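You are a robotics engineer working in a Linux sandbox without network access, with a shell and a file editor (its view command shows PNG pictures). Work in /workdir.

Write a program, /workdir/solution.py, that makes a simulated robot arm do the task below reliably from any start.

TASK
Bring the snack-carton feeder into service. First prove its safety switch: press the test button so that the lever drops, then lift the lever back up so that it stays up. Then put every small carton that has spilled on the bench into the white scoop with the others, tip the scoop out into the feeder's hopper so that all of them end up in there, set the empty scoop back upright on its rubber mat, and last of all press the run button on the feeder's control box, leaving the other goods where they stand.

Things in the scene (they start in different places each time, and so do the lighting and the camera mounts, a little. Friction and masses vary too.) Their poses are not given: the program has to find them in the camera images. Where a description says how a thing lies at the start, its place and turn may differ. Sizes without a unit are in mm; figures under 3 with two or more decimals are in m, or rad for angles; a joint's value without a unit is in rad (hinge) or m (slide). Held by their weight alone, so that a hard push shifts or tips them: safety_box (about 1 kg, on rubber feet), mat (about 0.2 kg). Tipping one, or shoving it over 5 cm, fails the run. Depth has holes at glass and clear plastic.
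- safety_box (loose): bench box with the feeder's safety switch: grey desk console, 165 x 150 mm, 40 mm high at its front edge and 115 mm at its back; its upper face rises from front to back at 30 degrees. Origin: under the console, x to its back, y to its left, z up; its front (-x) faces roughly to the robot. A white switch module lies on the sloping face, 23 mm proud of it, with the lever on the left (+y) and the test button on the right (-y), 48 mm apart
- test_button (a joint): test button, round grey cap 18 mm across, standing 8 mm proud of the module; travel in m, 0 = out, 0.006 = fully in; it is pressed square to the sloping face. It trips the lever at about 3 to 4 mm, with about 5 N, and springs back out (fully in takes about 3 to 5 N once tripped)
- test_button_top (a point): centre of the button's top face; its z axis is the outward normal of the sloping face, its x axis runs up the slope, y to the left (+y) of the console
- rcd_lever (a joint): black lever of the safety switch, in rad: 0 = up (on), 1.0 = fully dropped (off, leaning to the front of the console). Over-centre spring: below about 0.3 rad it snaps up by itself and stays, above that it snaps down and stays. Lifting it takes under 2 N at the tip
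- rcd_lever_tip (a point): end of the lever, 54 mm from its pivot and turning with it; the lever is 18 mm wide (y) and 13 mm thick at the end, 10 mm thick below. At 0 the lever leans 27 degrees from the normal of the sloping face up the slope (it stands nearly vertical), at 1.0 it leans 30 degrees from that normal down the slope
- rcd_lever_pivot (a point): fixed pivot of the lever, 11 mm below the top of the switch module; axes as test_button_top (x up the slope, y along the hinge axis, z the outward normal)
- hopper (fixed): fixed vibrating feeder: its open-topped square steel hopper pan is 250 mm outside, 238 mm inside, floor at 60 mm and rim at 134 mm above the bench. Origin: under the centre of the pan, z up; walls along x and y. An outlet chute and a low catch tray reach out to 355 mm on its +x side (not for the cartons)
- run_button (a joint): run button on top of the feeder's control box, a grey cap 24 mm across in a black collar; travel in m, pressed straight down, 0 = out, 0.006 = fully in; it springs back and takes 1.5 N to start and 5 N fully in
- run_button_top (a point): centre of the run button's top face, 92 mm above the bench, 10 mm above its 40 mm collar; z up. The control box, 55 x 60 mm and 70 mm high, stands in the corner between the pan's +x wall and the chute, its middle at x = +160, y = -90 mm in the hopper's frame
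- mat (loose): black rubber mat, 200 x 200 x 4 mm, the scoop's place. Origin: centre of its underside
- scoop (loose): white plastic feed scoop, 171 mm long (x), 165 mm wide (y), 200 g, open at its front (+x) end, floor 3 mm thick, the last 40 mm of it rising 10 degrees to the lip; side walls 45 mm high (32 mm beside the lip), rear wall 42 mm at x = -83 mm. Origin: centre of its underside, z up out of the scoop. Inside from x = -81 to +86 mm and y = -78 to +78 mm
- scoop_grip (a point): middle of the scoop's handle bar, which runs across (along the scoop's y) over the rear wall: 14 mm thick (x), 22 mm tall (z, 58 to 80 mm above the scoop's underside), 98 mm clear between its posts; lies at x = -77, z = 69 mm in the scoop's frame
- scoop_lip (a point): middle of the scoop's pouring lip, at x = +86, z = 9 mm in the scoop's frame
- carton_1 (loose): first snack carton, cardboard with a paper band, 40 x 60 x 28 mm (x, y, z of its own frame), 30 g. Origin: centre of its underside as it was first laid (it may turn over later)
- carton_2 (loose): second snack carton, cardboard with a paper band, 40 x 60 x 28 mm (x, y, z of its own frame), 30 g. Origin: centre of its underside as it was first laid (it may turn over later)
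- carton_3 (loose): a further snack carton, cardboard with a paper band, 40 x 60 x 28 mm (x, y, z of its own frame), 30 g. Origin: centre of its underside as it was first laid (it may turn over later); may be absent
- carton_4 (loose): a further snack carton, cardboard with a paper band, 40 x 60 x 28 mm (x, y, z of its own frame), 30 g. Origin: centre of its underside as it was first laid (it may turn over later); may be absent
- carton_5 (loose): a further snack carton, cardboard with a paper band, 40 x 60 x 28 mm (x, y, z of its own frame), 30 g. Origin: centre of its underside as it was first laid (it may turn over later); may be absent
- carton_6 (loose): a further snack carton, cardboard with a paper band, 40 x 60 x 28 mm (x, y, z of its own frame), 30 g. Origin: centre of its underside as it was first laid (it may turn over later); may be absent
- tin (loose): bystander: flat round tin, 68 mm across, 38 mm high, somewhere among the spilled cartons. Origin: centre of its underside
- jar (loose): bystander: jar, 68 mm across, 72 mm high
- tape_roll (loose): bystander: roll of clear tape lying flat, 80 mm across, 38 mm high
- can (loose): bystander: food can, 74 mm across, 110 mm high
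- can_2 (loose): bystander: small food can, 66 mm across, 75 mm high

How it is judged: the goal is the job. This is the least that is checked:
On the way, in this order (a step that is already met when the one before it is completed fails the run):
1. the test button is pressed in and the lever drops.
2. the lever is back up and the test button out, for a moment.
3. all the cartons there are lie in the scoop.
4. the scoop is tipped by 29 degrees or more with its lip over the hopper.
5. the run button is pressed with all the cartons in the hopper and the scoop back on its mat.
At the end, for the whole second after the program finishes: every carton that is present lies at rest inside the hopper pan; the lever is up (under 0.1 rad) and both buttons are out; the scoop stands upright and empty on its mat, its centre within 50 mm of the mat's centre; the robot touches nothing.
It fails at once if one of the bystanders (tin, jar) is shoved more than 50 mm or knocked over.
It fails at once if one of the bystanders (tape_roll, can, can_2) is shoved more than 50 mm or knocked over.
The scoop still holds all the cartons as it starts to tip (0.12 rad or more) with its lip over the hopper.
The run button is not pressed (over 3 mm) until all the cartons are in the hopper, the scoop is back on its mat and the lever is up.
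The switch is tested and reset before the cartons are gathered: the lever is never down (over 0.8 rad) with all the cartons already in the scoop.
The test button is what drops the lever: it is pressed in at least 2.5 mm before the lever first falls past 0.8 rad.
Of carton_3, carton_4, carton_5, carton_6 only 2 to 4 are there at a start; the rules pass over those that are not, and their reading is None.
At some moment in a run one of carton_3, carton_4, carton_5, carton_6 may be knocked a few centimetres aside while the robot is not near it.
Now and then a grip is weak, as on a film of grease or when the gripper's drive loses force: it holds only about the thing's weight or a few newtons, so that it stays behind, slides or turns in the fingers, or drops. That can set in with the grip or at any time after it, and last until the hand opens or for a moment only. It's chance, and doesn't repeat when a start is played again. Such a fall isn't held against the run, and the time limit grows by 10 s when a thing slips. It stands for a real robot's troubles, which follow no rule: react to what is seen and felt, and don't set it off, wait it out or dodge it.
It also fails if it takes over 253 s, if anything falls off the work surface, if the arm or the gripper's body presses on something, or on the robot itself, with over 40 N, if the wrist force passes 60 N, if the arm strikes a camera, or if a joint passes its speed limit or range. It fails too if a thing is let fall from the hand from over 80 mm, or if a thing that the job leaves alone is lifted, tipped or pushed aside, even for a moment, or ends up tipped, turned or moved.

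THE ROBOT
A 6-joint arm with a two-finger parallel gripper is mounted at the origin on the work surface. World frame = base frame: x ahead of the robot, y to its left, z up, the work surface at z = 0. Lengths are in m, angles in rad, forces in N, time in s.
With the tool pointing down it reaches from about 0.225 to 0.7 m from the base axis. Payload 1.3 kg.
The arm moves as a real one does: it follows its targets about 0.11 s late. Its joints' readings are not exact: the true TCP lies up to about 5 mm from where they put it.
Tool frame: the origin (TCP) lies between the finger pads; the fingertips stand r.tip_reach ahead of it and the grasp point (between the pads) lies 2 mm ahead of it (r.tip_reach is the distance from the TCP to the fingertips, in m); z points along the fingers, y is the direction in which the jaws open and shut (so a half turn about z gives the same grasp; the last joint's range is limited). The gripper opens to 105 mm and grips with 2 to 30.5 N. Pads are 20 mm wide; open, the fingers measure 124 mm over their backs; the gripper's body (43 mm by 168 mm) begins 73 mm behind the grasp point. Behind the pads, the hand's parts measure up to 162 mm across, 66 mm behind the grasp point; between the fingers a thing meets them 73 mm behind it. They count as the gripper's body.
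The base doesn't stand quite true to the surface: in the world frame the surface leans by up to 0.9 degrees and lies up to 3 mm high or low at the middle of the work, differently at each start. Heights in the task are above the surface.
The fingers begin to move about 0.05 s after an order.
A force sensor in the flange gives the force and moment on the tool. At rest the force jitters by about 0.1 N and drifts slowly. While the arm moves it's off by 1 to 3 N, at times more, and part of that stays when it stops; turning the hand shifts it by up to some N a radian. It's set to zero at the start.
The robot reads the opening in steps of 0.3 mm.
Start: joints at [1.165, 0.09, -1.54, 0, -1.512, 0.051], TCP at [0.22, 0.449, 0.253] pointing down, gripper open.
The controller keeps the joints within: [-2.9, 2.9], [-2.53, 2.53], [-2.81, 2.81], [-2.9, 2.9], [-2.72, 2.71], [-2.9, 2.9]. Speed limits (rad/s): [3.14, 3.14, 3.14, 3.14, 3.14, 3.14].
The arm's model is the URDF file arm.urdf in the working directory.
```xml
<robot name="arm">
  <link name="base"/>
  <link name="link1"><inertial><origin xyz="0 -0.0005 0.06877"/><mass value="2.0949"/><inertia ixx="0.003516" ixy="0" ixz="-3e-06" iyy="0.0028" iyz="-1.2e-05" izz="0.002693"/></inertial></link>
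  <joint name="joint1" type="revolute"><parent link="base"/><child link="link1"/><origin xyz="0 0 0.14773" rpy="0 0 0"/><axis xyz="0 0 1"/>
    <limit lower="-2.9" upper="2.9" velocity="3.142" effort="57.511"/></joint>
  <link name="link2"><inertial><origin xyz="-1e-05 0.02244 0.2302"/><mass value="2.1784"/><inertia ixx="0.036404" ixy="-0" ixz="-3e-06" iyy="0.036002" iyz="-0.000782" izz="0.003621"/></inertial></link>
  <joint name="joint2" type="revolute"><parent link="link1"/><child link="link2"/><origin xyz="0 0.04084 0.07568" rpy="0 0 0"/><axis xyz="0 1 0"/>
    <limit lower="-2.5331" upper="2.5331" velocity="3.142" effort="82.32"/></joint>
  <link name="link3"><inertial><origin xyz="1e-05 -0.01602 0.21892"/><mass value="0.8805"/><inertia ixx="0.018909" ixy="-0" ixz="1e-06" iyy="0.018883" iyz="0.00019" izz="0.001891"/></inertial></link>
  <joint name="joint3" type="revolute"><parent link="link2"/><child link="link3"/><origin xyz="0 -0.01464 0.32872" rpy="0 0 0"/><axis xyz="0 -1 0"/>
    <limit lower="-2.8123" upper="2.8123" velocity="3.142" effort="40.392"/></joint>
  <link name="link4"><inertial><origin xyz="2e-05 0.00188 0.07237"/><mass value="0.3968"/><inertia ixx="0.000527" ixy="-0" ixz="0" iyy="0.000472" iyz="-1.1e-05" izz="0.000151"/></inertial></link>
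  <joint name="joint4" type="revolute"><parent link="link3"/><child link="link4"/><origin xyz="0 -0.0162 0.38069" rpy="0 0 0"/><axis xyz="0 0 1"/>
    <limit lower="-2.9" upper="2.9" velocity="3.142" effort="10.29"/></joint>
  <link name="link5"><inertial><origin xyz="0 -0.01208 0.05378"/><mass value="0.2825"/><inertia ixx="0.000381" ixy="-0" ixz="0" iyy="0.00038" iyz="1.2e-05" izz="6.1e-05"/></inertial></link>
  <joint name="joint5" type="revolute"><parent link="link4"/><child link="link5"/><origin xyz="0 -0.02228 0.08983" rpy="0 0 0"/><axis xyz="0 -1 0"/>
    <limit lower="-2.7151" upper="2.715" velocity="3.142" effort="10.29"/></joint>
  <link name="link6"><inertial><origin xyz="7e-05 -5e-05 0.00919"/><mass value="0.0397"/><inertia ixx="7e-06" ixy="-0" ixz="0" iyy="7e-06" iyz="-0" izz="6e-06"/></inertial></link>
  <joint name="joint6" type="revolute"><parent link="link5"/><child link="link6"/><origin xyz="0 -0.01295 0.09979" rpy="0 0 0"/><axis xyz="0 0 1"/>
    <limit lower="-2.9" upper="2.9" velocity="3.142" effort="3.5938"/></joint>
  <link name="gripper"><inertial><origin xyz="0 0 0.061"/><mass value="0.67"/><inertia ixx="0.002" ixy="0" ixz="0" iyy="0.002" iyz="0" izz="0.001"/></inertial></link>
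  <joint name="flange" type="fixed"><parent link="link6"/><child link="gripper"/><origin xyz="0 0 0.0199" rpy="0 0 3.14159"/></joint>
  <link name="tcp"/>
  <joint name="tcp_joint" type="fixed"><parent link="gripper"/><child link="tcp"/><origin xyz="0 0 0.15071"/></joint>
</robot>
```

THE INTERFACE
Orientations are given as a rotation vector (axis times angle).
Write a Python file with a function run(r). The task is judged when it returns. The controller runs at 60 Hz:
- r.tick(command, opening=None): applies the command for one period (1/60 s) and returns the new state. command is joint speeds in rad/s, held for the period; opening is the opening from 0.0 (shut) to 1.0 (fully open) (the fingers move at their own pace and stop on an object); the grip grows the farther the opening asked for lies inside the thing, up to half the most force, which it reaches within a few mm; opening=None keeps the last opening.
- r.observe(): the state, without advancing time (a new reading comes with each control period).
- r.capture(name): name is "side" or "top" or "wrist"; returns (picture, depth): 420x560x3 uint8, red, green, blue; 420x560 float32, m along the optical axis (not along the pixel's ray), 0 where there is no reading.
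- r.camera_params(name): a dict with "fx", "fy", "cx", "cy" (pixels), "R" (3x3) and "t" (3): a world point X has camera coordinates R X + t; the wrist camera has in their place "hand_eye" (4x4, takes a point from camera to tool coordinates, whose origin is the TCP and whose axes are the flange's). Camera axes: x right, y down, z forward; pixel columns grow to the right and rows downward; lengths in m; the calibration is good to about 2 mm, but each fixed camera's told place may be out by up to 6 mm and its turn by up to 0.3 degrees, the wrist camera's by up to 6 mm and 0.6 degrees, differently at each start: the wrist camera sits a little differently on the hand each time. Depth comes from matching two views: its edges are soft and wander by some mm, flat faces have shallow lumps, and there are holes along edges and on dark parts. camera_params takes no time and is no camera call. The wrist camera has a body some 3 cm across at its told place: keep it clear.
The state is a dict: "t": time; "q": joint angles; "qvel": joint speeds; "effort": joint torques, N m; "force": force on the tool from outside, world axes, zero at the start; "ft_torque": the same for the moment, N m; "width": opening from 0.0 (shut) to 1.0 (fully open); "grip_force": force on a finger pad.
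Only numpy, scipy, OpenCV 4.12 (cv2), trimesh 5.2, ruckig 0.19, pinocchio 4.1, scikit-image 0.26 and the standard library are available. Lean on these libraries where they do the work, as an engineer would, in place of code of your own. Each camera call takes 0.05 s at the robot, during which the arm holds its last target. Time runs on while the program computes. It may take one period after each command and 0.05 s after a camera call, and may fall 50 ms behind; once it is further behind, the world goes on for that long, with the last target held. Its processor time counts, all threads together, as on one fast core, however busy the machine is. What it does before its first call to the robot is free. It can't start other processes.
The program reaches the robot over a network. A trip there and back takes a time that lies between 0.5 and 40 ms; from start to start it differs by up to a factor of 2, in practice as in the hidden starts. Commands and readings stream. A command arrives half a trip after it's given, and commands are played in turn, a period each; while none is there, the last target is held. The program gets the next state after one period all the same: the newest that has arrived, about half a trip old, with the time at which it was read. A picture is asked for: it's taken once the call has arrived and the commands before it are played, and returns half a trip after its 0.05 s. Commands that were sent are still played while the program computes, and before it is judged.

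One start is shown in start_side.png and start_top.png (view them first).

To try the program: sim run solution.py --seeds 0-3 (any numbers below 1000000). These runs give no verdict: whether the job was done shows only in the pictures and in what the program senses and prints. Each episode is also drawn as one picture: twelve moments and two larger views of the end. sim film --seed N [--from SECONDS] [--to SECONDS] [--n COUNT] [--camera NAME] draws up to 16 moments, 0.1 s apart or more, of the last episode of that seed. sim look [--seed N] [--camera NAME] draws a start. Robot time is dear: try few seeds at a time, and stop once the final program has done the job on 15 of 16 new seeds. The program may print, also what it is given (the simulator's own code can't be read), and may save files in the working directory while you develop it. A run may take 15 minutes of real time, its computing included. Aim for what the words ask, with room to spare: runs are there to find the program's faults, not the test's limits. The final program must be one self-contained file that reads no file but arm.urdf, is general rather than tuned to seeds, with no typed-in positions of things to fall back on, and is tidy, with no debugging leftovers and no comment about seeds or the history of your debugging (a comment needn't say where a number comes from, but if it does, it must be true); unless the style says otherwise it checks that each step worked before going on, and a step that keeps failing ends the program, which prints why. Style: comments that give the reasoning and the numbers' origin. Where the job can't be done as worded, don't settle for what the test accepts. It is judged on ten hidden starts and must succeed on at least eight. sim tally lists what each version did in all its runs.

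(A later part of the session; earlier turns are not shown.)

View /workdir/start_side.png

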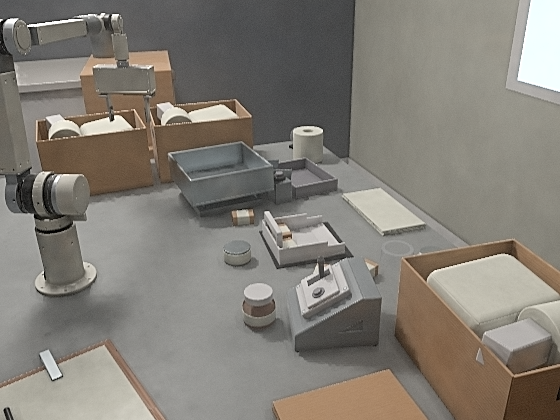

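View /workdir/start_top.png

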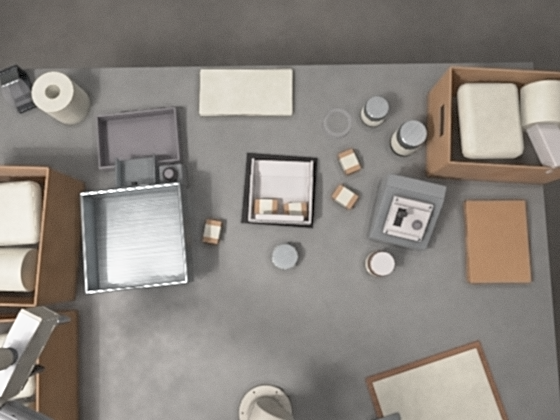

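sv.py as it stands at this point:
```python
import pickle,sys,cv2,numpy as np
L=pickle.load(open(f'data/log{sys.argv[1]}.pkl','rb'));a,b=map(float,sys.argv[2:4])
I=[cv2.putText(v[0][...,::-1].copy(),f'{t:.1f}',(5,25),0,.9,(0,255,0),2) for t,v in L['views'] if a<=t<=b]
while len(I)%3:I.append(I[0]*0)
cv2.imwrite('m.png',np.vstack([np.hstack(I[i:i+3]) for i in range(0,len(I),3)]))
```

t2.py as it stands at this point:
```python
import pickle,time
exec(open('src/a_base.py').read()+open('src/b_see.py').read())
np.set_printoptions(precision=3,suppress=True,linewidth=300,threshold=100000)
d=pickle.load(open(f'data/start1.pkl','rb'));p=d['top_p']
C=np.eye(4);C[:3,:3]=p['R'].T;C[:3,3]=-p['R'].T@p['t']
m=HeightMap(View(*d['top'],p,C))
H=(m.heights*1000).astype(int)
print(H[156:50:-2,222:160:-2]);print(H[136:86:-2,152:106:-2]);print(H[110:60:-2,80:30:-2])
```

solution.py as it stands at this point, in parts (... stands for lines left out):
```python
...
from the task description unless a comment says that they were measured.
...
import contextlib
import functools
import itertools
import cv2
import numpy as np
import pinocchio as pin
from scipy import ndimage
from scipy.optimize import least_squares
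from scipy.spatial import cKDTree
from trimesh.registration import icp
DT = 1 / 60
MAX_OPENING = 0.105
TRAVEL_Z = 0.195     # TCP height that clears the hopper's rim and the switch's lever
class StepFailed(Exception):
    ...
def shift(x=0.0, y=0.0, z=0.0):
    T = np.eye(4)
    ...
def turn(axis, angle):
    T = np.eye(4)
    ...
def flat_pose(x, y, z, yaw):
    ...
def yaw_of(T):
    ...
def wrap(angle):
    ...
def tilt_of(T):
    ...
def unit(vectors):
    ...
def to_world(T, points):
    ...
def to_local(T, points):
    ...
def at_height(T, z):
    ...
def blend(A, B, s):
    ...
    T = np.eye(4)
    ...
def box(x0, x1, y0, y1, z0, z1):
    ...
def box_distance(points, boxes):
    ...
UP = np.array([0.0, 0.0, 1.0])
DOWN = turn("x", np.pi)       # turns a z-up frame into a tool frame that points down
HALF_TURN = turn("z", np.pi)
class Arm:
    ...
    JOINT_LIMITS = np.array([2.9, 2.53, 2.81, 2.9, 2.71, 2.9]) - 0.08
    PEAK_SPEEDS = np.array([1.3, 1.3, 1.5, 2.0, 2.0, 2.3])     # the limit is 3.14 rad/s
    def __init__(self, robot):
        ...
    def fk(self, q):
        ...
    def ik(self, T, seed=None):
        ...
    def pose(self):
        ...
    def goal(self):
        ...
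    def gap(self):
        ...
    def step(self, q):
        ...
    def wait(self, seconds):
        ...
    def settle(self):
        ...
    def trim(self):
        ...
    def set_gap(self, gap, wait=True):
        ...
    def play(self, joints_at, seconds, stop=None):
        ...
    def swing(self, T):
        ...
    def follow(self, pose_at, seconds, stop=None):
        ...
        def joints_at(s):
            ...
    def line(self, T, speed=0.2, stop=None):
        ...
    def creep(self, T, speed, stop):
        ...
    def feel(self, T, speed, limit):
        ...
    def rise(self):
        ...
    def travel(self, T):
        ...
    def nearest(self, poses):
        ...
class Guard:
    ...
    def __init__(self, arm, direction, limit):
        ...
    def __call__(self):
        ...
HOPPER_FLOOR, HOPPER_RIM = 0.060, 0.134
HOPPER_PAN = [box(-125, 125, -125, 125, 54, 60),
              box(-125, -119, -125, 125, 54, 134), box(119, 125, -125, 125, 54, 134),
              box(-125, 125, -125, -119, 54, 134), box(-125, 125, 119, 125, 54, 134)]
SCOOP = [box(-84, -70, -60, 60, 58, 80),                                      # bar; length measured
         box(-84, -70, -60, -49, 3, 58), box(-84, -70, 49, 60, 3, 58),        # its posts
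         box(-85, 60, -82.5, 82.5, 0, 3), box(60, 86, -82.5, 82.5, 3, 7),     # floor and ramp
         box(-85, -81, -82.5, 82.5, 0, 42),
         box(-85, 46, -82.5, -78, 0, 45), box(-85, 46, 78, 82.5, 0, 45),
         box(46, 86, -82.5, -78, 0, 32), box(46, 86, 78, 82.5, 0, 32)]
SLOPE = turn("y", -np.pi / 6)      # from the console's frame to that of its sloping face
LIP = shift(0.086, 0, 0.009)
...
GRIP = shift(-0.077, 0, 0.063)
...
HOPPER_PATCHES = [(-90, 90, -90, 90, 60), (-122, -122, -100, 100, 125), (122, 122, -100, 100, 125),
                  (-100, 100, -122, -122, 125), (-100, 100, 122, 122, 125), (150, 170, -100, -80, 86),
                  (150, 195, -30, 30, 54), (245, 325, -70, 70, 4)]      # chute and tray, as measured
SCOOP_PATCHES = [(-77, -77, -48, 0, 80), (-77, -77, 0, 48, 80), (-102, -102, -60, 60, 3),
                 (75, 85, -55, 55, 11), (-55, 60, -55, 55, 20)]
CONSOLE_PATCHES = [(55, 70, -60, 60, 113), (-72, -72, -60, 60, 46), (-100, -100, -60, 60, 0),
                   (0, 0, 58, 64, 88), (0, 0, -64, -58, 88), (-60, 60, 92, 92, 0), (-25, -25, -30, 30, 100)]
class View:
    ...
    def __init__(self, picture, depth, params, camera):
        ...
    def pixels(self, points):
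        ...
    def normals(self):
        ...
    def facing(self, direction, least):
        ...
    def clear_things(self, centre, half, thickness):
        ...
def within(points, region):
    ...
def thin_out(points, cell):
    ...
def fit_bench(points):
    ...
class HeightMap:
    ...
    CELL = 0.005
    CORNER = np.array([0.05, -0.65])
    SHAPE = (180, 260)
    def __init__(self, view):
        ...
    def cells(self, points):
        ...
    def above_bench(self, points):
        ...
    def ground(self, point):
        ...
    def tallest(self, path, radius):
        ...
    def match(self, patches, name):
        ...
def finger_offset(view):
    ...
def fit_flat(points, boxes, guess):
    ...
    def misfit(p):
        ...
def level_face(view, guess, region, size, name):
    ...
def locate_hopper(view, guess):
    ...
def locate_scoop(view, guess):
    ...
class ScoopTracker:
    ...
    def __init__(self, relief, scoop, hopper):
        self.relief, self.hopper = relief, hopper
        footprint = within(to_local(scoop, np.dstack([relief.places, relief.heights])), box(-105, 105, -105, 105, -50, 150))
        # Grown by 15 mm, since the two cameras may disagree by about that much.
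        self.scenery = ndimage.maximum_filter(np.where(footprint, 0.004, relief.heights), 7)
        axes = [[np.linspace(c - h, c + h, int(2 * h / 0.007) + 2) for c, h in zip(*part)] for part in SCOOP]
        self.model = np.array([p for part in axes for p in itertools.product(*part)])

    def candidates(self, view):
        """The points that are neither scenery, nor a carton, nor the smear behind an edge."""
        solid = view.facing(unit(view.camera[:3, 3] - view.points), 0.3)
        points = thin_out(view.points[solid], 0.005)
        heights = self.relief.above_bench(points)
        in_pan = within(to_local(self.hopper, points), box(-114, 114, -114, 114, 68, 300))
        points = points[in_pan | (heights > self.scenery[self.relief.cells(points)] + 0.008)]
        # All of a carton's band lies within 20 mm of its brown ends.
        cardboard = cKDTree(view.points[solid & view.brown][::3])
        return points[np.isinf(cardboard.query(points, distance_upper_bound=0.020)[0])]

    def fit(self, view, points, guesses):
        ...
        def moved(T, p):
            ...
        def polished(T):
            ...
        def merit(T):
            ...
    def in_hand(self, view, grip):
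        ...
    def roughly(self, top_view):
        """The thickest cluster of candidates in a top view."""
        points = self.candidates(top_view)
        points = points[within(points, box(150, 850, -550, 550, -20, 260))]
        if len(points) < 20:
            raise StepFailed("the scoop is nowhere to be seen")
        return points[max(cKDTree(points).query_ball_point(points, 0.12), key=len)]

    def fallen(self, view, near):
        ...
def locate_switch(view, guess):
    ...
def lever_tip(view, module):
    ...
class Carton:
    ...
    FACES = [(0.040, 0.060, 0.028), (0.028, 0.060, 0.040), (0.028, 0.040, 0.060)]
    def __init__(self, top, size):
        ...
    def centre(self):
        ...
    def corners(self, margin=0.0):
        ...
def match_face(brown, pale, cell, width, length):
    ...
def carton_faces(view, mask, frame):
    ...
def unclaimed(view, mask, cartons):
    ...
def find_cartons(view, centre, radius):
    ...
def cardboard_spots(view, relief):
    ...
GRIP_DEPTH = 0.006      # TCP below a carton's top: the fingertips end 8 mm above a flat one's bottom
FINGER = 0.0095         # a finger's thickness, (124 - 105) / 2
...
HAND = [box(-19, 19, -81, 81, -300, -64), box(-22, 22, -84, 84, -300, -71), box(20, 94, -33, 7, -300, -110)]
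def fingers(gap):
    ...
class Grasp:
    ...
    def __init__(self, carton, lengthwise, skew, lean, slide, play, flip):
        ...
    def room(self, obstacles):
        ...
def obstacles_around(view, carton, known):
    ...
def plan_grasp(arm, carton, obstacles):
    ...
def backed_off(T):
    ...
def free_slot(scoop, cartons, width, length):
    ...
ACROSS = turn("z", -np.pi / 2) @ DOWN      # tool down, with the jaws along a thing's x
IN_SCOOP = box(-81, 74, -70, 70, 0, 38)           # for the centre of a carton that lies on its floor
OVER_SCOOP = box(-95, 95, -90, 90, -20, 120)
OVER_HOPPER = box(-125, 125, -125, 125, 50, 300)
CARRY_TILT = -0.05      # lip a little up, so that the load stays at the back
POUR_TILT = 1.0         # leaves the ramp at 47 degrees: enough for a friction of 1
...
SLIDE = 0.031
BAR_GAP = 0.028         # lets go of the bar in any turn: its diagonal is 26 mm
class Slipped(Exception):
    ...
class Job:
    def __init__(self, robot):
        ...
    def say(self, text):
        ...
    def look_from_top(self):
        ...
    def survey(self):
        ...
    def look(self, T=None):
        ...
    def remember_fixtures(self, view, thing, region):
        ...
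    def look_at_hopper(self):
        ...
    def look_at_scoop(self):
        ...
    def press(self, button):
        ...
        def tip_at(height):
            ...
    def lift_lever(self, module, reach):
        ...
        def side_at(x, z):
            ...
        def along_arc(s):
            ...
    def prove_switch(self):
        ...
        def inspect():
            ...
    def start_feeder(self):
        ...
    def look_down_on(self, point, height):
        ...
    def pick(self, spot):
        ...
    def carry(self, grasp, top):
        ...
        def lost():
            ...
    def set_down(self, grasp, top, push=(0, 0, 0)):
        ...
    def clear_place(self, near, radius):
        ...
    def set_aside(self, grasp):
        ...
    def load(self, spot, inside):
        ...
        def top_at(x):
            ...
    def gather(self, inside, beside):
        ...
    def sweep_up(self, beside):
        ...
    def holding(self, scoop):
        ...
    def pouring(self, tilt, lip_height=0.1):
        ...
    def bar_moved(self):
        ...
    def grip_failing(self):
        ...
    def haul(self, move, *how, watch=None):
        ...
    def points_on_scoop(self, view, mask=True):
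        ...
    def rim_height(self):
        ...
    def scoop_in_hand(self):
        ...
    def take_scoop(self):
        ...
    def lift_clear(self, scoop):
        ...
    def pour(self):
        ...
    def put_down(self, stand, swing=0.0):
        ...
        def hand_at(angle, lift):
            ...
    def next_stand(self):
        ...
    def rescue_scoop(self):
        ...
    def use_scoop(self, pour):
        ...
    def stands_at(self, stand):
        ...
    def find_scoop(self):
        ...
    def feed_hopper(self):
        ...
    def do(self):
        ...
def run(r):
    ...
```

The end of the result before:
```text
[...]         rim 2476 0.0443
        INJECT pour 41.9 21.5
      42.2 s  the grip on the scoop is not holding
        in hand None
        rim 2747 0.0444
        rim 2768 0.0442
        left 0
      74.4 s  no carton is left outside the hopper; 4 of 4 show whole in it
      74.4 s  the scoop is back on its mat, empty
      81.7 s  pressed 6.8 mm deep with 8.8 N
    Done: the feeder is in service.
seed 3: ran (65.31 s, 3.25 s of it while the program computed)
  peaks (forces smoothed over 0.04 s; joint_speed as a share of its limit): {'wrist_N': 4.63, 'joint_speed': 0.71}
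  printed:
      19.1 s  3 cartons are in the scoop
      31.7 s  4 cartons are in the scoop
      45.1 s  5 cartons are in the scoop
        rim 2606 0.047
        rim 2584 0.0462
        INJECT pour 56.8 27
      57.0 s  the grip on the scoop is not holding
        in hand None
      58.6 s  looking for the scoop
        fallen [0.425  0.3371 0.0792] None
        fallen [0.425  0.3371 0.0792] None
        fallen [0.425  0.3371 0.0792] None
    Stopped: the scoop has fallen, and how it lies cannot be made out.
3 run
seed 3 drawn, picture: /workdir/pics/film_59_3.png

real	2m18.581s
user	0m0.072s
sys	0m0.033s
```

```bash
cd /workdir; python sv.py 3 57 62.5; cp m.png a.png; python sv.py 0 110 116;python -c "
import cv2,numpy as np;cv2.imwrite('m.png',np.vstack([cv2.imread(f+'.png') for f in 'am']))"
```

View /workdir/m.png

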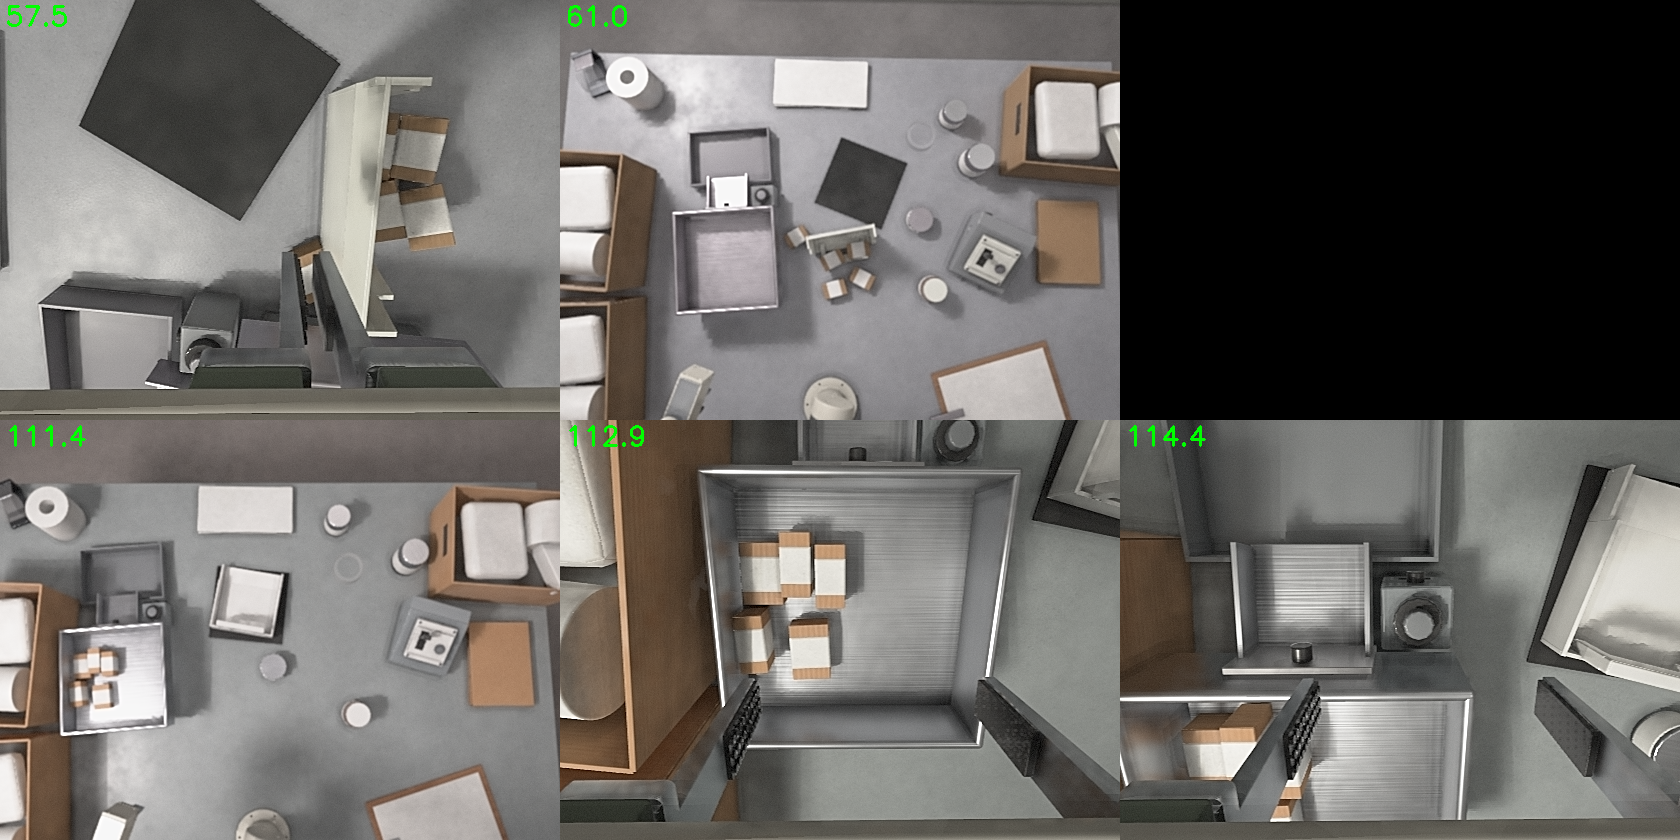

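```bash
cd /workdir; python - <<'E'
def rep(a,b):
    global s
    assert a in s,a
    s=s.replace(a,b)
s=open('src/b_see.py').read()
rep("def candidates(self, view):","def candidates(self, view, close_up=True):")
rep("        in_pan = within(","        # The wrist camera knows the pan well enough to need no such margin inside it.\n        in_pan = close_up & within(")
rep("self.candidates(top_view)","self.candidates(top_view, close_up=False)")
open('src/b_see.py','w').write(s)
E
cat src/[a-d]_*.py > solution.py; wc solution.py; awk 'length>120{print FILENAME":"FNR": "length}' src/[a-d]_*.py; sed -n 1,330p src/d_job.py
```

```bash
cd /workdir; sed -n '331,$p' src/d_job.py
```

```text
 1458  8742 70440 solution.py
src/b_see.py:235: 124
src/d_job.py:358: 121
# ------------------------------------------------------------------- the job

ACROSS = turn("z", -np.pi / 2) @ DOWN      # tool down, with the jaws along a thing's x
IN_SCOOP = box(-81, 74, -70, 70, 0, 38)           # for the centre of a carton that lies on its floor
OVER_SCOOP = box(-95, 95, -90, 90, -20, 120)
OVER_HOPPER = box(-125, 125, -125, 125, 50, 300)
CARRY_TILT = -0.05      # lip a little up, so that the load stays at the back
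POUR_TILT = 1.0         # leaves the ramp at 47 degrees: enough for a friction of 1
# The pads reach 31 mm below the top of the bar. With that much room under it, a
# scoop that slides down in the fingers hits nothing as long as it is held at all.
SLIDE = 0.031
BAR_GAP = 0.028         # lets go of the bar in any turn: its diagonal is 26 mm


class Slipped(Exception):
    """The scoop has moved in the fingers, or left them."""


class Job:
    def __init__(self, robot):
        self.robot = robot
        self.arm = Arm(robot)
        self.wrist = robot.camera_params("wrist")
        told = np.array(self.wrist["hand_eye"])
        self.hand_eye = shift(*-finger_offset(View(*robot.capture("wrist"), self.wrist, told))) @ told
        self.look_from_top()
        self.hopper = self.relief.match(HOPPER_PATCHES, "hopper")
        self.scoop = self.relief.match(SCOOP_PATCHES, "scoop")
        self.console = self.relief.match(CONSOLE_PATCHES, "safety box")
        self.home = None                        # the scoop's pose on its mat
        self.stand = None                       # where the scoop was last put down
        self.fixtures = np.empty((0, 3))        # points of tall things that stay put
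        self.false_spots = []                   # cardboard-coloured, but no carton
        self.count = 0                          # how many cartons there are known to be
        self.jumbled = False                    # the scoop holds cardboard besides the cartons made out
        self.tracker = None
        self.hold = ACROSS                      # the hand's turn on the scoop's bar
        self.tipped = False                     # the full scoop has been tipped over the hopper
        self.loaded = False                     # the scoop may hold cartons
        self.mat_clear = True                   # no carton can have spilled on the mat

    def say(self, text):
        print(f"{self.arm.state['t']:6.1f} s  {text}")

    # ---- looking

    def look_from_top(self):
        params = self.robot.camera_params("top")
        world = np.eye(4)
        world[:3, :3], world[:3, 3] = params["R"], params["t"]
        self.top = View(*self.robot.capture("top"), params, np.linalg.inv(world))
        self.relief = HeightMap(self.top)

    def survey(self):
        """Swing the arm out of the top camera's way; returns the cardboard outside the scoop."""
        self.arm.travel(turn("z", 1.25) @ shift(0.27, 0, 0.28) @ DOWN)
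        self.arm.wait(0.1)
        self.look_from_top()
        return [spot for spot in cardboard_spots(self.top, self.relief)
                if not within(to_local(self.scoop, spot), OVER_SCOOP)
                and all(np.linalg.norm(spot - false) > 0.012 for false in self.false_spots)]

    def look(self, T=None):
        """A wrist view, from pose T if given, with the hand itself masked out."""
        if T is not None:
            self.arm.rise()
            self.arm.set_gap(MAX_OPENING, wait=False)      # out of the middle of the picture
            self.arm.travel(T)
        self.arm.settle()
        tool = self.arm.pose
        view = View(*self.robot.capture("wrist"), self.wrist, tool @ self.hand_eye)
        local = to_local(tool, view.points)
        hand = np.any([within(local, (centre, half + 0.004)) for centre, half in HAND + fingers(self.arm.gap)], axis=0)
        view.valid &= ~ndimage.binary_dilation(hand & view.valid, iterations=4)
        return view

    def remember_fixtures(self, view, thing, region):
        points = view.points[view.valid]
        self.fixtures = np.vstack([self.fixtures, thin_out(points[within(to_local(thing, points), region)], 0.004)])

    def look_at_hopper(self):
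        view = self.look(self.hopper @ shift(0, 0, 0.27) @ DOWN)
        self.hopper = locate_hopper(view, self.hopper)
        return view

    def look_at_scoop(self):
        """Update the scoop's pose; returns the cartons in it and those just beside it."""
        over = at_height(self.scoop @ shift(-0.01) @ ACROSS, TRAVEL_Z)
        view = self.look(self.arm.nearest([over, over @ HALF_TURN]))
        self.scoop = locate_scoop(view, self.scoop)
        cartons = find_cartons(view, self.scoop[:3, 3], 0.14)
        inside = [c for c in cartons if within(to_local(self.scoop, c.centre), IN_SCOOP)]
        cardboard = to_local(self.scoop, view.points[unclaimed(view, view.brown & view.facing(UP, 0.5), cartons)])
        self.jumbled = within(cardboard, box(-81, 81, -78, 78, 10, 70)).sum() > 150
        return inside, [c for c in cartons if c not in inside]

    # ---- buttons and lever

    def press(self, button):
        """Press a button with the shut fingertips. True if it was felt to go fully in."""
        arm, normal = self.arm, button[:3, 2]

        def tip_at(height):
            return button @ shift(z=height + self.robot.tip_reach) @ DOWN

        arm.set_gap(0)
        arm.line(tip_at(0.05))
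        arm.line(tip_at(0.006), 0.1)
        arm.trim()
        # Either button is fully in at 5 N, so 7.5 N means that it has bottomed out.
        guard = Guard(arm, normal, 7.5)
        arm.creep(tip_at(-0.012), 0.006, guard)
        force = (arm.wait(0.2) - guard.zero) @ normal
        depth = self.robot.tip_reach - to_local(button, arm.pose[:3, 3])[2]
        arm.line(tip_at(0.06), 0.12)
        self.say(f"pressed {1000 * depth:.1f} mm deep with {force:.1f} N")
        # With the arm's own give, the 6 mm of travel were measured as 6.5 to 9 mm.
        return force > 4.5 and 0.0045 < depth < 0.011

    def lift_lever(self, module, reach):
        """Push the lever up the slope with the side of the shut fingers."""
        arm = self.arm
        pivot = module @ shift(0.003, 0.024, -0.011)      # x as measured from the raised lever's end

        def side_at(x, z):
            return pivot @ shift(x - 0.010, 0, z + self.robot.tip_reach) @ DOWN

        def along_arc(s):
            """The fingers rise with the lever's end, so that they don't rub on it."""
            x = -0.043 + s * (0.043 + reach)
            return side_at(x, np.interp(x, [-0.032, -0.020, -0.007, 0.015], [0.026, 0.033, 0.036, 0.034]))

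        # The dropped lever sticks out to x = -33 mm: come down 10 mm short of that.
        arm.set_gap(0)
        arm.line(side_at(-0.043, 0.075))
        arm.line(along_arc(0), 0.1)
        arm.trim()
        arm.follow(along_arc, 2.5, Guard(arm, -module[:3, 0], 6.0))
        arm.wait(0.3)
        arm.line(side_at(-0.03, 0.08), 0.12)

    def prove_switch(self):
        # The module sits on the console's 30 degree face, about here (measured).
        module = self.console @ shift(-0.023, 0, 0.098) @ SLOPE

        def inspect():
            """Up, the lever's end is 28 mm above the module's middle; dropped, 24 mm below."""
            nonlocal module
            self.arm.line(module @ shift(-0.015, 0, 0.11) @ DOWN)
            view = self.look()
            module = locate_switch(view, module)
            return view, lever_tip(view, module)[0]

        self.arm.travel(module @ shift(-0.015, 0, 0.125) @ DOWN)
        self.remember_fixtures(inspect()[0], self.console, box(-100, 100, -95, 95, 50, 160))
        for _ in range(3):
            # The button is 5 mm down the slope from the module's middle (measured).
            self.press(module @ shift(-0.005, -0.024, 0.008))
            if inspect()[1] < -0.015:
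                break
        else:
            raise StepFailed("the test button does not drop the lever")
        self.say("the lever has dropped")
        # The lever was seen at its dead point with the fingers 8 mm past the pivot,
        # and the 0.3 rad from there to its stop are about 11 mm more.
        for reach in (0.014, 0.017, 0.020):
            self.lift_lever(module, reach)
            if inspect()[1] > 0.023:
                break
        else:
            raise StepFailed("the lever does not stay up")
        self.say("the lever is up again")

    def start_feeder(self):
        for _ in range(3):
            # In this turn the hand's broad side lies along the pan's wall.
            guess = self.hopper @ shift(0.160, -0.090, 0.092)
            view = self.look(guess @ shift(-0.01, 0, 0.105) @ DOWN)
            if self.press(level_face(view, guess, box(-22, 22, -22, 22, -5, 7), (0.024, 0.024), "run button")):
                self.arm.line(at_height(self.arm.goal, TRAVEL_Z))
                self.arm.settle()
                return
        raise StepFailed("the run button does not go in")

    # ---- cartons

    def look_down_on(self, point, height):
        """A wrist view from straight over a point, or from as near to that as the arm reaches."""
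        bearing = np.arctan2(point[1], point[0])
        return self.look(turn("z", bearing) @ shift(np.clip(np.hypot(*point[:2]), 0.24, 0.68), 0, height) @ DOWN)

    def pick(self, spot):
        """Take the carton nearest to a spot. Returns the grasp, or None if it failed."""
        arm = self.arm
        view = self.look_down_on(spot, max(TRAVEL_Z, spot[2] + 0.12))
        # The carton may have been knocked some cm aside since the spot was seen.
        cartons = [c for c in find_cartons(view, self.relief.ground(spot), 0.08)
                   if np.linalg.norm(c.centre - spot) < 0.015 or not within(to_local(self.scoop, c.centre), IN_SCOOP)]
        if not cartons:
            self.say(f"no carton at {spot[:2].round(2)}")
            self.false_spots.append(spot)
            return None
        carton = min(cartons, key=lambda c: np.linalg.norm(c.centre - spot))
        grasp = plan_grasp(arm, carton, obstacles_around(view, carton, self.fixtures))
        if grasp is None:
            self.say(f"no room for the hand at the carton at {spot[:2].round(2)}")
            return None
        arm.set_gap(grasp.gap, wait=False)
        arm.swing(backed_off(grasp.pose))
        arm.line(grasp.pose @ shift(z=-0.035))
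        if arm.feel(grasp.pose, 0.05, 6.0):
            arm.set_gap(0)
            if abs(arm.gap - grasp.span) < 0.005:
                return grasp
        self.say(f"missed the carton; the jaws are {1000 * arm.gap:.0f} mm apart")
        arm.set_gap(grasp.gap)
        arm.line(backed_off(grasp.pose))
        return None

    def carry(self, grasp, top):
        """Carry the held carton to 35 mm above a pose for its top face.

        Returns the tool pose that would set it down there, or None if it was lost.
        """
        arm, height = self.arm, grasp.carton.height
        end = arm.nearest([top @ half @ grasp.on_carton for half in (np.eye(4), HALF_TURN)])

        def lost():
            return arm.gap < grasp.span - 0.006

        # It is carried no higher than need be, so that a slip is only a short fall:
        # 25 mm over all that is under the carton, 20 mm over all under the hand's body.
        path = np.linspace(arm.goal[:3, 3], end[:3, 3], 15)
        z = max(self.relief.tallest(path, 0.06) + height + 0.025, self.relief.tallest(path, 0.125) - 0.04,
                end[2, 3] + 0.035, arm.goal[2, 3] + 0.035)
        if not grasp.fits_scoop:
            z = max(z, self.relief.tallest(path, 0.15) - 0.01)      # a leaning hand hangs lower
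        lifted = arm.goal @ shift(z=(z - arm.goal[2, 3]) / arm.goal[2, 2])
        for T in (lifted, at_height(end, z), shift(z=0.035) @ end):
            if not arm.line(T, 0.2, lost):
                self.say("the carton slipped out of the fingers")
                arm.set_gap(grasp.gap)
                return None
        return end

    def set_down(self, grasp, top, push=(0, 0, 0)):
        """Lay the held carton with its top face at a pose, then slide it by `push`."""
        arm = self.arm
        end = self.carry(grasp, top)
        if end is None:
            return False
        if arm.feel(end, 0.04, 4.0) and np.any(push):
            arm.line(shift(*push) @ end, 0.05)
            arm.wait(0.1)
        arm.set_gap(arm.gap + 0.005)      # no wider, or the neighbours get pushed about
        arm.line(arm.goal @ shift(z=-0.04), 0.15)
        return True

    def clear_place(self, near, radius):
        """The nearest patch of bare bench of that radius, with room for the hand in any turn; or None."""
        relief = self.relief
        taken = relief.heights > 0.012
        taken[relief.cells(self.top.clear_things(relief.ground(near), 0.6, 2))] = True
        taken[relief.cells(self.top.points[self.top.valid & self.top.brown])] = True      # flat boards
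        taken |= np.linalg.norm(relief.places - self.home[:2, 3], axis=2) < 0.12      # the mat
        reach, distance = (np.linalg.norm(relief.places - p, axis=2) for p in (0, near[:2]))
        good = ((ndimage.distance_transform_edt(~taken) * relief.CELL > radius)
                & (ndimage.distance_transform_edt(relief.heights < 0.07) * relief.CELL > max(radius, 0.115))
                & (reach > 0.265) & (reach < 0.62) & (distance < 0.45))
        return relief.ground(relief.places[good][np.argmin(distance[good])]) if good.any() else None

    def set_aside(self, grasp):
        """Lay the held carton on open bench. Returns the place, or None if it was lost."""
        self.say("moving a carton into the open, to take it afresh")
        place = self.clear_place(grasp.carton.centre, 0.075)
        if place is None:
            raise StepFailed("there is no bare bench on which to change the grip")
        place = place + UP * (grasp.carton.height + 0.001)
        return place if self.set_down(grasp, flat_pose(*place, yaw_of(grasp.carton.top))) else None

    def load(self, spot, inside):
        """Try once to move the carton at a spot into the scoop, which holds `inside`."""
        grasp = self.pick(spot)
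        if grasp is None:
            return
        if within(to_local(self.scoop, grasp.carton.centre), OVER_SCOOP):
            self.set_aside(grasp)      # it may have hidden others, so the scoop needs a new look
            return
        if not grasp.fits_scoop:
            place = self.set_aside(grasp)
            grasp = None if place is None else self.pick(place)
            if grasp is None:
                return
        carton = grasp.carton
        slot = free_slot(self.scoop, inside, carton.width, carton.length)
        if slot is None or not grasp.fits_scoop:
            self.set_aside(grasp)
            return

        def top_at(x):
            """1.5 mm over the floor, which rises by 10 degrees from x = 46 mm on."""
            floor = 0.003 + max(x + carton.width / 2 - 0.046, 0) * np.tan(np.radians(10))
            return self.scoop @ shift(x, slot[2], floor + 0.0015 + carton.height)

        push = (top_at(slot[1]) - top_at(slot[0]))[:3, 3]
        self.set_down(grasp, top_at(slot[0]), push)

    def gather(self, inside, beside):
        """Fill the scoop until neither camera sees a carton outside it."""
        spots, tried = self.survey(), []
        # From above, a carton shows as a pair of spots about 46 mm apart.
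        paired = sum(any(0.036 < np.linalg.norm(a - b) < 0.056 for b in spots) for a in spots)
        self.count = self.count or len(inside) + paired // 2
        for _ in range(14):
            # A carton that has fallen onto the scoop's wall or its load goes first,
            # and so does one that has fallen across the room that others need.
            awry = [c for c in beside if within(to_local(self.scoop, c.centre), OVER_SCOOP)]
            spots = spots or [c.centre for c in beside]      # too close to the scoop to tell from above
            if spots and not awry and free_slot(self.scoop, inside, *Carton.FACES[0][:2]) is None:
                awry = [max(inside, key=lambda c: to_local(self.scoop, c.centre)[0])]
            if not spots and not awry:
                if len(inside) < self.count and not self.jumbled:
                    raise StepFailed(f"only {len(inside)} of {self.count} cartons can be found")
                self.count = max(self.count, len(inside))
                return
            # Then comes whichever has been tried least: taking it may make room for the rest.
            spot = min([c.centre for c in awry] + spots,
                       key=lambda s: sum(np.linalg.norm(s - t) < 0.055 for t in tried))
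            tried.append(spot)
            before = len(inside)
```

```text
            self.load(spot, inside)
            inside, beside = self.look_at_scoop()
            self.say(f"{len(inside)} cartons are in the scoop")
            # Look from above again when the list is used up or the try has failed.
            spots = [s for s in spots if np.linalg.norm(s - spot) > 0.056]
            if not spots or len(inside) != before + 1:
                spots = self.survey()
        raise StepFailed("cartons still lie outside the scoop after many tries")

    def sweep_up(self, beside):
        """Check the pour, and put any carton that missed the hopper into it by hand."""
        for _ in range(8):
            strays = [s for s in [c.centre for c in beside] + self.survey()
                      if not within(to_local(self.hopper, s), OVER_HOPPER)]
            view = self.look_at_hopper()
            if not strays:
                seen = [c for c in find_cartons(view, to_world(self.hopper, [0, 0, HOPPER_FLOOR]), 0.17)
                        if within(to_local(self.hopper, c.centre), OVER_HOPPER)]
                if not seen:
                    raise StepFailed("no carton is to be seen in the hopper")
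                # In a heap some are hidden, so the proof is that none is anywhere else.
                self.say(f"no carton is left outside the hopper; {len(seen)} of {self.count} show whole in it")
                return
            grasp = self.pick(strays[0])
            if grasp:
                # It goes where the heap is lowest, well away from the walls.
                heap = to_local(self.hopper, view.points[view.valid])
                z, x, y = min((heap[np.hypot(heap[:, 0] - x, heap[:, 1] - y) < 0.045, 2].max(initial=HOPPER_FLOOR), x, y)
                              for x, y in itertools.product((-0.055, 0, 0.055), repeat=2))
                z += grasp.carton.height + (0.002 if grasp.fits_scoop else 0.03)      # a leaning hand hangs lower
                self.set_down(grasp, self.hopper @ shift(x, y, z))
            if beside:
                beside = sum(self.look_at_scoop(), [])
        raise StepFailed("cartons still lie outside the hopper after many tries")

    # ---- scoop

    def holding(self, scoop):
        """The tool pose that holds the scoop at a pose."""
        return scoop @ GRIP @ self.hold

    def pouring(self, tilt, lip_height=0.1):
        """Tool pose with the scoop tilted over the pan's side wall that is nearer the mat.

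        Level, the lip is over the pan's middle, so that a scoop that slips lands
        in the pan. As it tilts the lip sinks as far as the wall allows,
        and draws back 50 mm to lay the load out flat.
        """
        side = np.sign(to_local(self.hopper, self.home[:3, 3])[1])
        x = np.interp(tilt, [0.35, POUR_TILT], [0, -0.05])
        lever = 0.119 + x if tilt > 0 else 0.171
        clearing = HOPPER_RIM + SLIDE + LIP[2, 3] / np.cos(tilt) - lever * np.tan(tilt)
        lip = self.hopper @ turn("z", -side * np.pi / 2) @ shift(x, 0, max(clearing, lip_height)) @ turn("y", tilt)
        return self.holding(lip @ np.linalg.inv(LIP))

    def bar_moved(self):
        """A bar that turns forces the jaws apart, and one that is gone lets them shut."""
        return abs(self.arm.gap - 0.014) > 0.0025

    def grip_failing(self):
        """A sound grip presses with 15 N."""
        return self.bar_moved() or self.arm.state["grip_force"] < 8

    def haul(self, move, *how, watch=None):
        """Make a move while watching the grip on the scoop."""
        if not move(*how, stop=watch or self.bar_moved):
            raise Slipped

    def points_on_scoop(self, view, mask=True):
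        """A view's points in the frame that the scoop has if it is held as it should be."""
        return to_world(GRIP @ self.hold, to_local(self.arm.pose, view.points[view.valid & mask]))

    def rim_height(self):
        """Height of the side walls' front ends, relative to the hand; NaN if they are not there."""
        x, y, z = self.points_on_scoop(self.look()).T
        wall = within(np.c_[x, np.abs(y), z], box(5, 40, 73, 87, 15, 60))
        return np.percentile(z[wall], 95) if wall.sum() > 50 else np.nan

    def scoop_in_hand(self):
        view = self.look()
        return self.tracker.in_hand(view, self.arm.pose @ np.linalg.inv(self.hold))

    def take_scoop(self):
        """Grip the bar, prove the grip on a 15 mm lift, from which nothing can spill, and lift clear."""
        arm = self.arm
        self.hold = ACROSS      # the turn in which the last joint also reaches the pouring pose
        if arm.ik(self.holding(self.scoop)) is None:
            self.hold = ACROSS @ HALF_TURN
        grasp = self.holding(self.scoop)
        arm.set_gap(BAR_GAP, wait=False)
        arm.travel(at_height(backed_off(grasp), max(backed_off(grasp)[2, 3], grasp[2, 3] + 0.12)))
        arm.line(backed_off(grasp))
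        arm.line(grasp @ shift(z=-0.04))
        if not arm.feel(grasp, 0.04, 5.0):
            # A fallen scoop may lie with its back to a wall. Pull it forward by the
            # top of its bar, to make room for the outer finger.
            arm.line(arm.goal @ shift(z=-0.002))
            arm.set_gap(0)
            forward = 0.018 * unit(self.scoop[:3, 0] * [1, 1, 0])
            start = arm.pose
            arm.creep(shift(*forward) @ arm.goal, 0.015, Guard(arm, -unit(forward), 8.0))
            arm.set_gap(0.019)
            self.scoop = shift(*(arm.pose - start)[:3, 3]) @ self.scoop
            arm.feel(self.holding(self.scoop), 0.02, 5.0)
        arm.set_gap(0)
        before = self.rim_height()
        self.haul(arm.line, shift(z=0.015) @ arm.goal, 0.03)
        # If the scoop or its lip has stayed behind, the rims have sunk by 10 mm or more.
        if not self.rim_height() > before - 0.005 or self.grip_failing():
            raise Slipped
        # Up to here a fading grip is reason to go back down. Later, going on is the shorter way.
        self.haul(arm.line, self.lift_clear(shift(z=0.015) @ self.scoop), 0.12, watch=self.grip_failing)

    def lift_clear(self, scoop):
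        """The tool pose that takes all of the held scoop, now at that pose, up over the hopper's rim."""
        lowest = to_world(scoop, self.tracker.model)[:, 2].min()
        return shift(z=max(self.hopper[2, 3] + HOPPER_RIM + SLIDE - lowest, 0)) @ self.arm.goal

    def pour(self):
        """Take the held scoop to the hopper, empty it and level it again."""
        arm, raised, level = self.arm, self.arm.goal, self.pouring(CARRY_TILT)
        self.haul(arm.line, at_height(level, max(level[2, 3], raised[2, 3])), 0.15)
        if raised[2, 3] > level[2, 3]:
            self.haul(arm.line, level, 0.12)
        self.tipped = True
        self.haul(arm.follow, lambda s: self.pouring(CARRY_TILT + s * (POUR_TILT - CARRY_TILT)), 3.5)
        # Lifting the lip frees the cartons that lean on it. If one sticks, tip further.
        for tilt in (POUR_TILT, POUR_TILT + 0.25):
            self.haul(arm.line, self.pouring(tilt, 0.14), 0.06)
            view = self.look()
            if within(self.points_on_scoop(view, view.brown), box(-75, 80, -72, 72, 14, 60)).sum() < 200:
                self.loaded = False
                break
        self.haul(arm.follow, lambda s: self.pouring((1 - s) * tilt, 0.14), 1.8)

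    def put_down(self, stand, swing=0.0):
        """Set the held scoop down at a pose; `swing` is the angle by which it hangs lip down.

        The hand stays upright. A hanging scoop lands on its lip and is laid down
        along an arc about it, which turns the bar square in the fingers again.
        """
        arm = self.arm

        def hand_at(angle, lift):
            T = self.holding(stand)
            T[:3, 3] = (stand @ LIP @ turn("y", angle) @ np.linalg.inv(LIP) @ GRIP)[:3, 3] + UP * lift
            return T

        self.stand = stand
        above = hand_at(swing, SLIDE)
        # Watch for a fresh slip. The jaws' gap need not be the bar's 14 mm any more.
        gap = arm.gap
        for T in (at_height(above, max(arm.goal[2, 3], above[2, 3])), above):
            if not arm.line(T, 0.17, lambda: arm.gap < 0.008 or arm.gap > gap + 0.004):
                raise Slipped
        arm.settle()
        if swing > 0.05:
            arm.follow(lambda s: hand_at((1 - s) * swing, SLIDE - 0.017 * s), 3.5, Guard(arm, UP, 8.0))
        # The limit is over the full scoop's weight, 4 N, so that it is sure to stand.
        arm.creep(hand_at(0, -0.002), 0.02, Guard(arm, UP, 5.0))
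        arm.wait(0.1)

    def next_stand(self):
        """The mat; or, if cartons may have spilled on that, a bare place for the time being."""
        place = None if self.mat_clear else self.clear_place(self.home[:3, 3], 0.12)
        if place is None:
            return self.home if self.mat_clear else self.stand
        # Side-on to the robot, the handle and all of the floor are within reach.
        return flat_pose(*place, np.arctan2(place[1], place[0]) + np.pi / 2)

    def rescue_scoop(self):
        """After a slip: if the scoop is still between the fingers, set it down."""
        arm = self.arm
        origin = self.holding(self.scoop)
        dx, dy, dz = (arm.goal - origin)[:3, 3]
        if arm.opening > 0:      # the hand never got to shut
            return
        if np.hypot(dx, dy) < 0.005 and (dz < 0.045 or not self.bar_moved()):
            # Still level or still low, so nothing has spilled: straight back down.
            arm.line(shift(z=min(dz, SLIDE)) @ origin)
            arm.settle()
            if arm.gap > 0.008:
                arm.creep(origin, 0.02, Guard(arm, UP, 5.0))
            return
        arm.wait(0.3)      # time for it to finish its swing or its fall
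        self.mat_clear = self.mat_clear and not self.loaded
        swing = 0.0
        # It may swing further once it hangs free, and again when the hand is upright.
        for _ in range(3):
            scoop = self.scoop_in_hand()
            if arm.gap < 0.008:
                return
            upright = flat_pose(*arm.goal[:3, 3], yaw_of(arm.goal)) @ DOWN
            if scoop is None:      # assume the worst: it hangs with its middle under the bar
                scoop = upright @ np.linalg.inv(self.hold) @ turn("y", 0.95) @ np.linalg.inv(GRIP)
            swing, raised = max(np.arcsin(-scoop[2, 0]), 0.0), self.lift_clear(scoop)
            if np.allclose(raised, upright, atol=0.005):
                break
            arm.line(raised, 0.12)
            arm.line(at_height(upright, raised[2, 3]), 0.15)
        with contextlib.suppress(Slipped):
            self.put_down(self.next_stand(), swing)
            return
        if arm.gap > 0.008:      # the gap can grow only to the bar's diagonal, so this ends
            self.rescue_scoop()

    def use_scoop(self, pour):
        """Take the scoop from wherever it is, pour it out if asked, and put it down."""
        arm = self.arm
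        try:
            self.take_scoop()
            if pour:
                self.pour()
            self.put_down(self.next_stand())
        except Slipped:
            self.say("the grip on the scoop is not holding")
            self.rescue_scoop()
        arm.set_gap(BAR_GAP)
        arm.line(backed_off(arm.goal))

    def stands_at(self, stand):
        """The scoop stands flat, within 20 mm of that pose."""
        offset = to_local(stand, self.scoop[:3, 3])
        return np.hypot(*offset[:2]) < 0.02 and abs(offset[2]) < 0.01 and tilt_of(self.scoop) < 0.06

    def find_scoop(self):
        """Update the pose of a scoop that has been let go. If it is on its stand, as look_at_scoop."""
        if np.linalg.norm((self.arm.goal - self.holding(self.stand))[:2, 3]) < 0.02:
            self.scoop = self.stand
            with contextlib.suppress(StepFailed):
                return self.look_at_scoop()
        self.say("looking for the scoop")
        self.arm.line(at_height(self.arm.goal, max(self.arm.goal[2, 3], 0.3)))
        self.survey()
        cluster = self.tracker.roughly(self.top)
        near = cluster.mean(axis=0)
        for height in max(0.25, cluster[:, 2].max() + 0.12) + np.array([0, 0.03, 0.06]):
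            self.scoop = self.tracker.fallen(self.look_down_on(near, height), near)
            if self.scoop is not None:
                break
        else:
            raise StepFailed("the scoop has fallen, and how it lies cannot be made out")
        if tilt_of(self.scoop) > 1.15:
            raise StepFailed("the scoop has fallen over, and its handle cannot be reached")
        # The mat is in view now. Cartons that are still in the scoop will leave with it.
        self.mat_clear = not any(within(to_local(self.home, s), box(-110, 110, -110, 110, -20, 120))
                                 and not within(to_local(self.scoop, s), box(-81, 81, -78, 78, 0, 120))
                                 for s in cardboard_spots(self.top, self.relief))
        if not self.stands_at(self.stand):
            return [], []
        self.scoop = flat_pose(*self.scoop[:3, 3], yaw_of(self.scoop))
        return self.look_at_scoop()

    def feed_hopper(self):
        """One round gathers and pours, the next checks. More are needed only if the scoop slips."""
        inside, beside = self.look_at_scoop()
        self.home = self.stand = self.scoop
        for _ in range(7):
            if not self.stands_at(self.stand):
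                pour = within(to_local(self.hopper, (self.scoop @ LIP)[:3, 3]), OVER_HOPPER)
            elif not self.tipped:
                self.gather(inside, beside)
                self.tracker = ScoopTracker(self.relief, self.scoop, self.hopper)
                pour = self.loaded = self.mat_clear = True
            elif inside:
                pour = self.loaded = True
            else:
                self.sweep_up(beside)
                if self.stands_at(self.home):
                    self.say("the scoop is back on its mat, empty")
                    return
                pour, self.loaded, self.mat_clear = False, False, True
            self.use_scoop(pour)
            inside, beside = self.find_scoop()
        raise StepFailed("the scoop could not be emptied and put back")

    def do(self):
        self.remember_fixtures(self.look_at_hopper(), self.hopper, box(-135, 200, -135, 135, 66, 145))
        self.prove_switch()
        self.feed_hopper()
        self.start_feeder()


def run(r):
    cv2.setNumThreads(1)      # processor time counts, all threads together
    try:
        Job(r).do()
        print("Done: the feeder is in service.")
    except StepFailed as reason:
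        print(f"Stopped: {reason}.")
```

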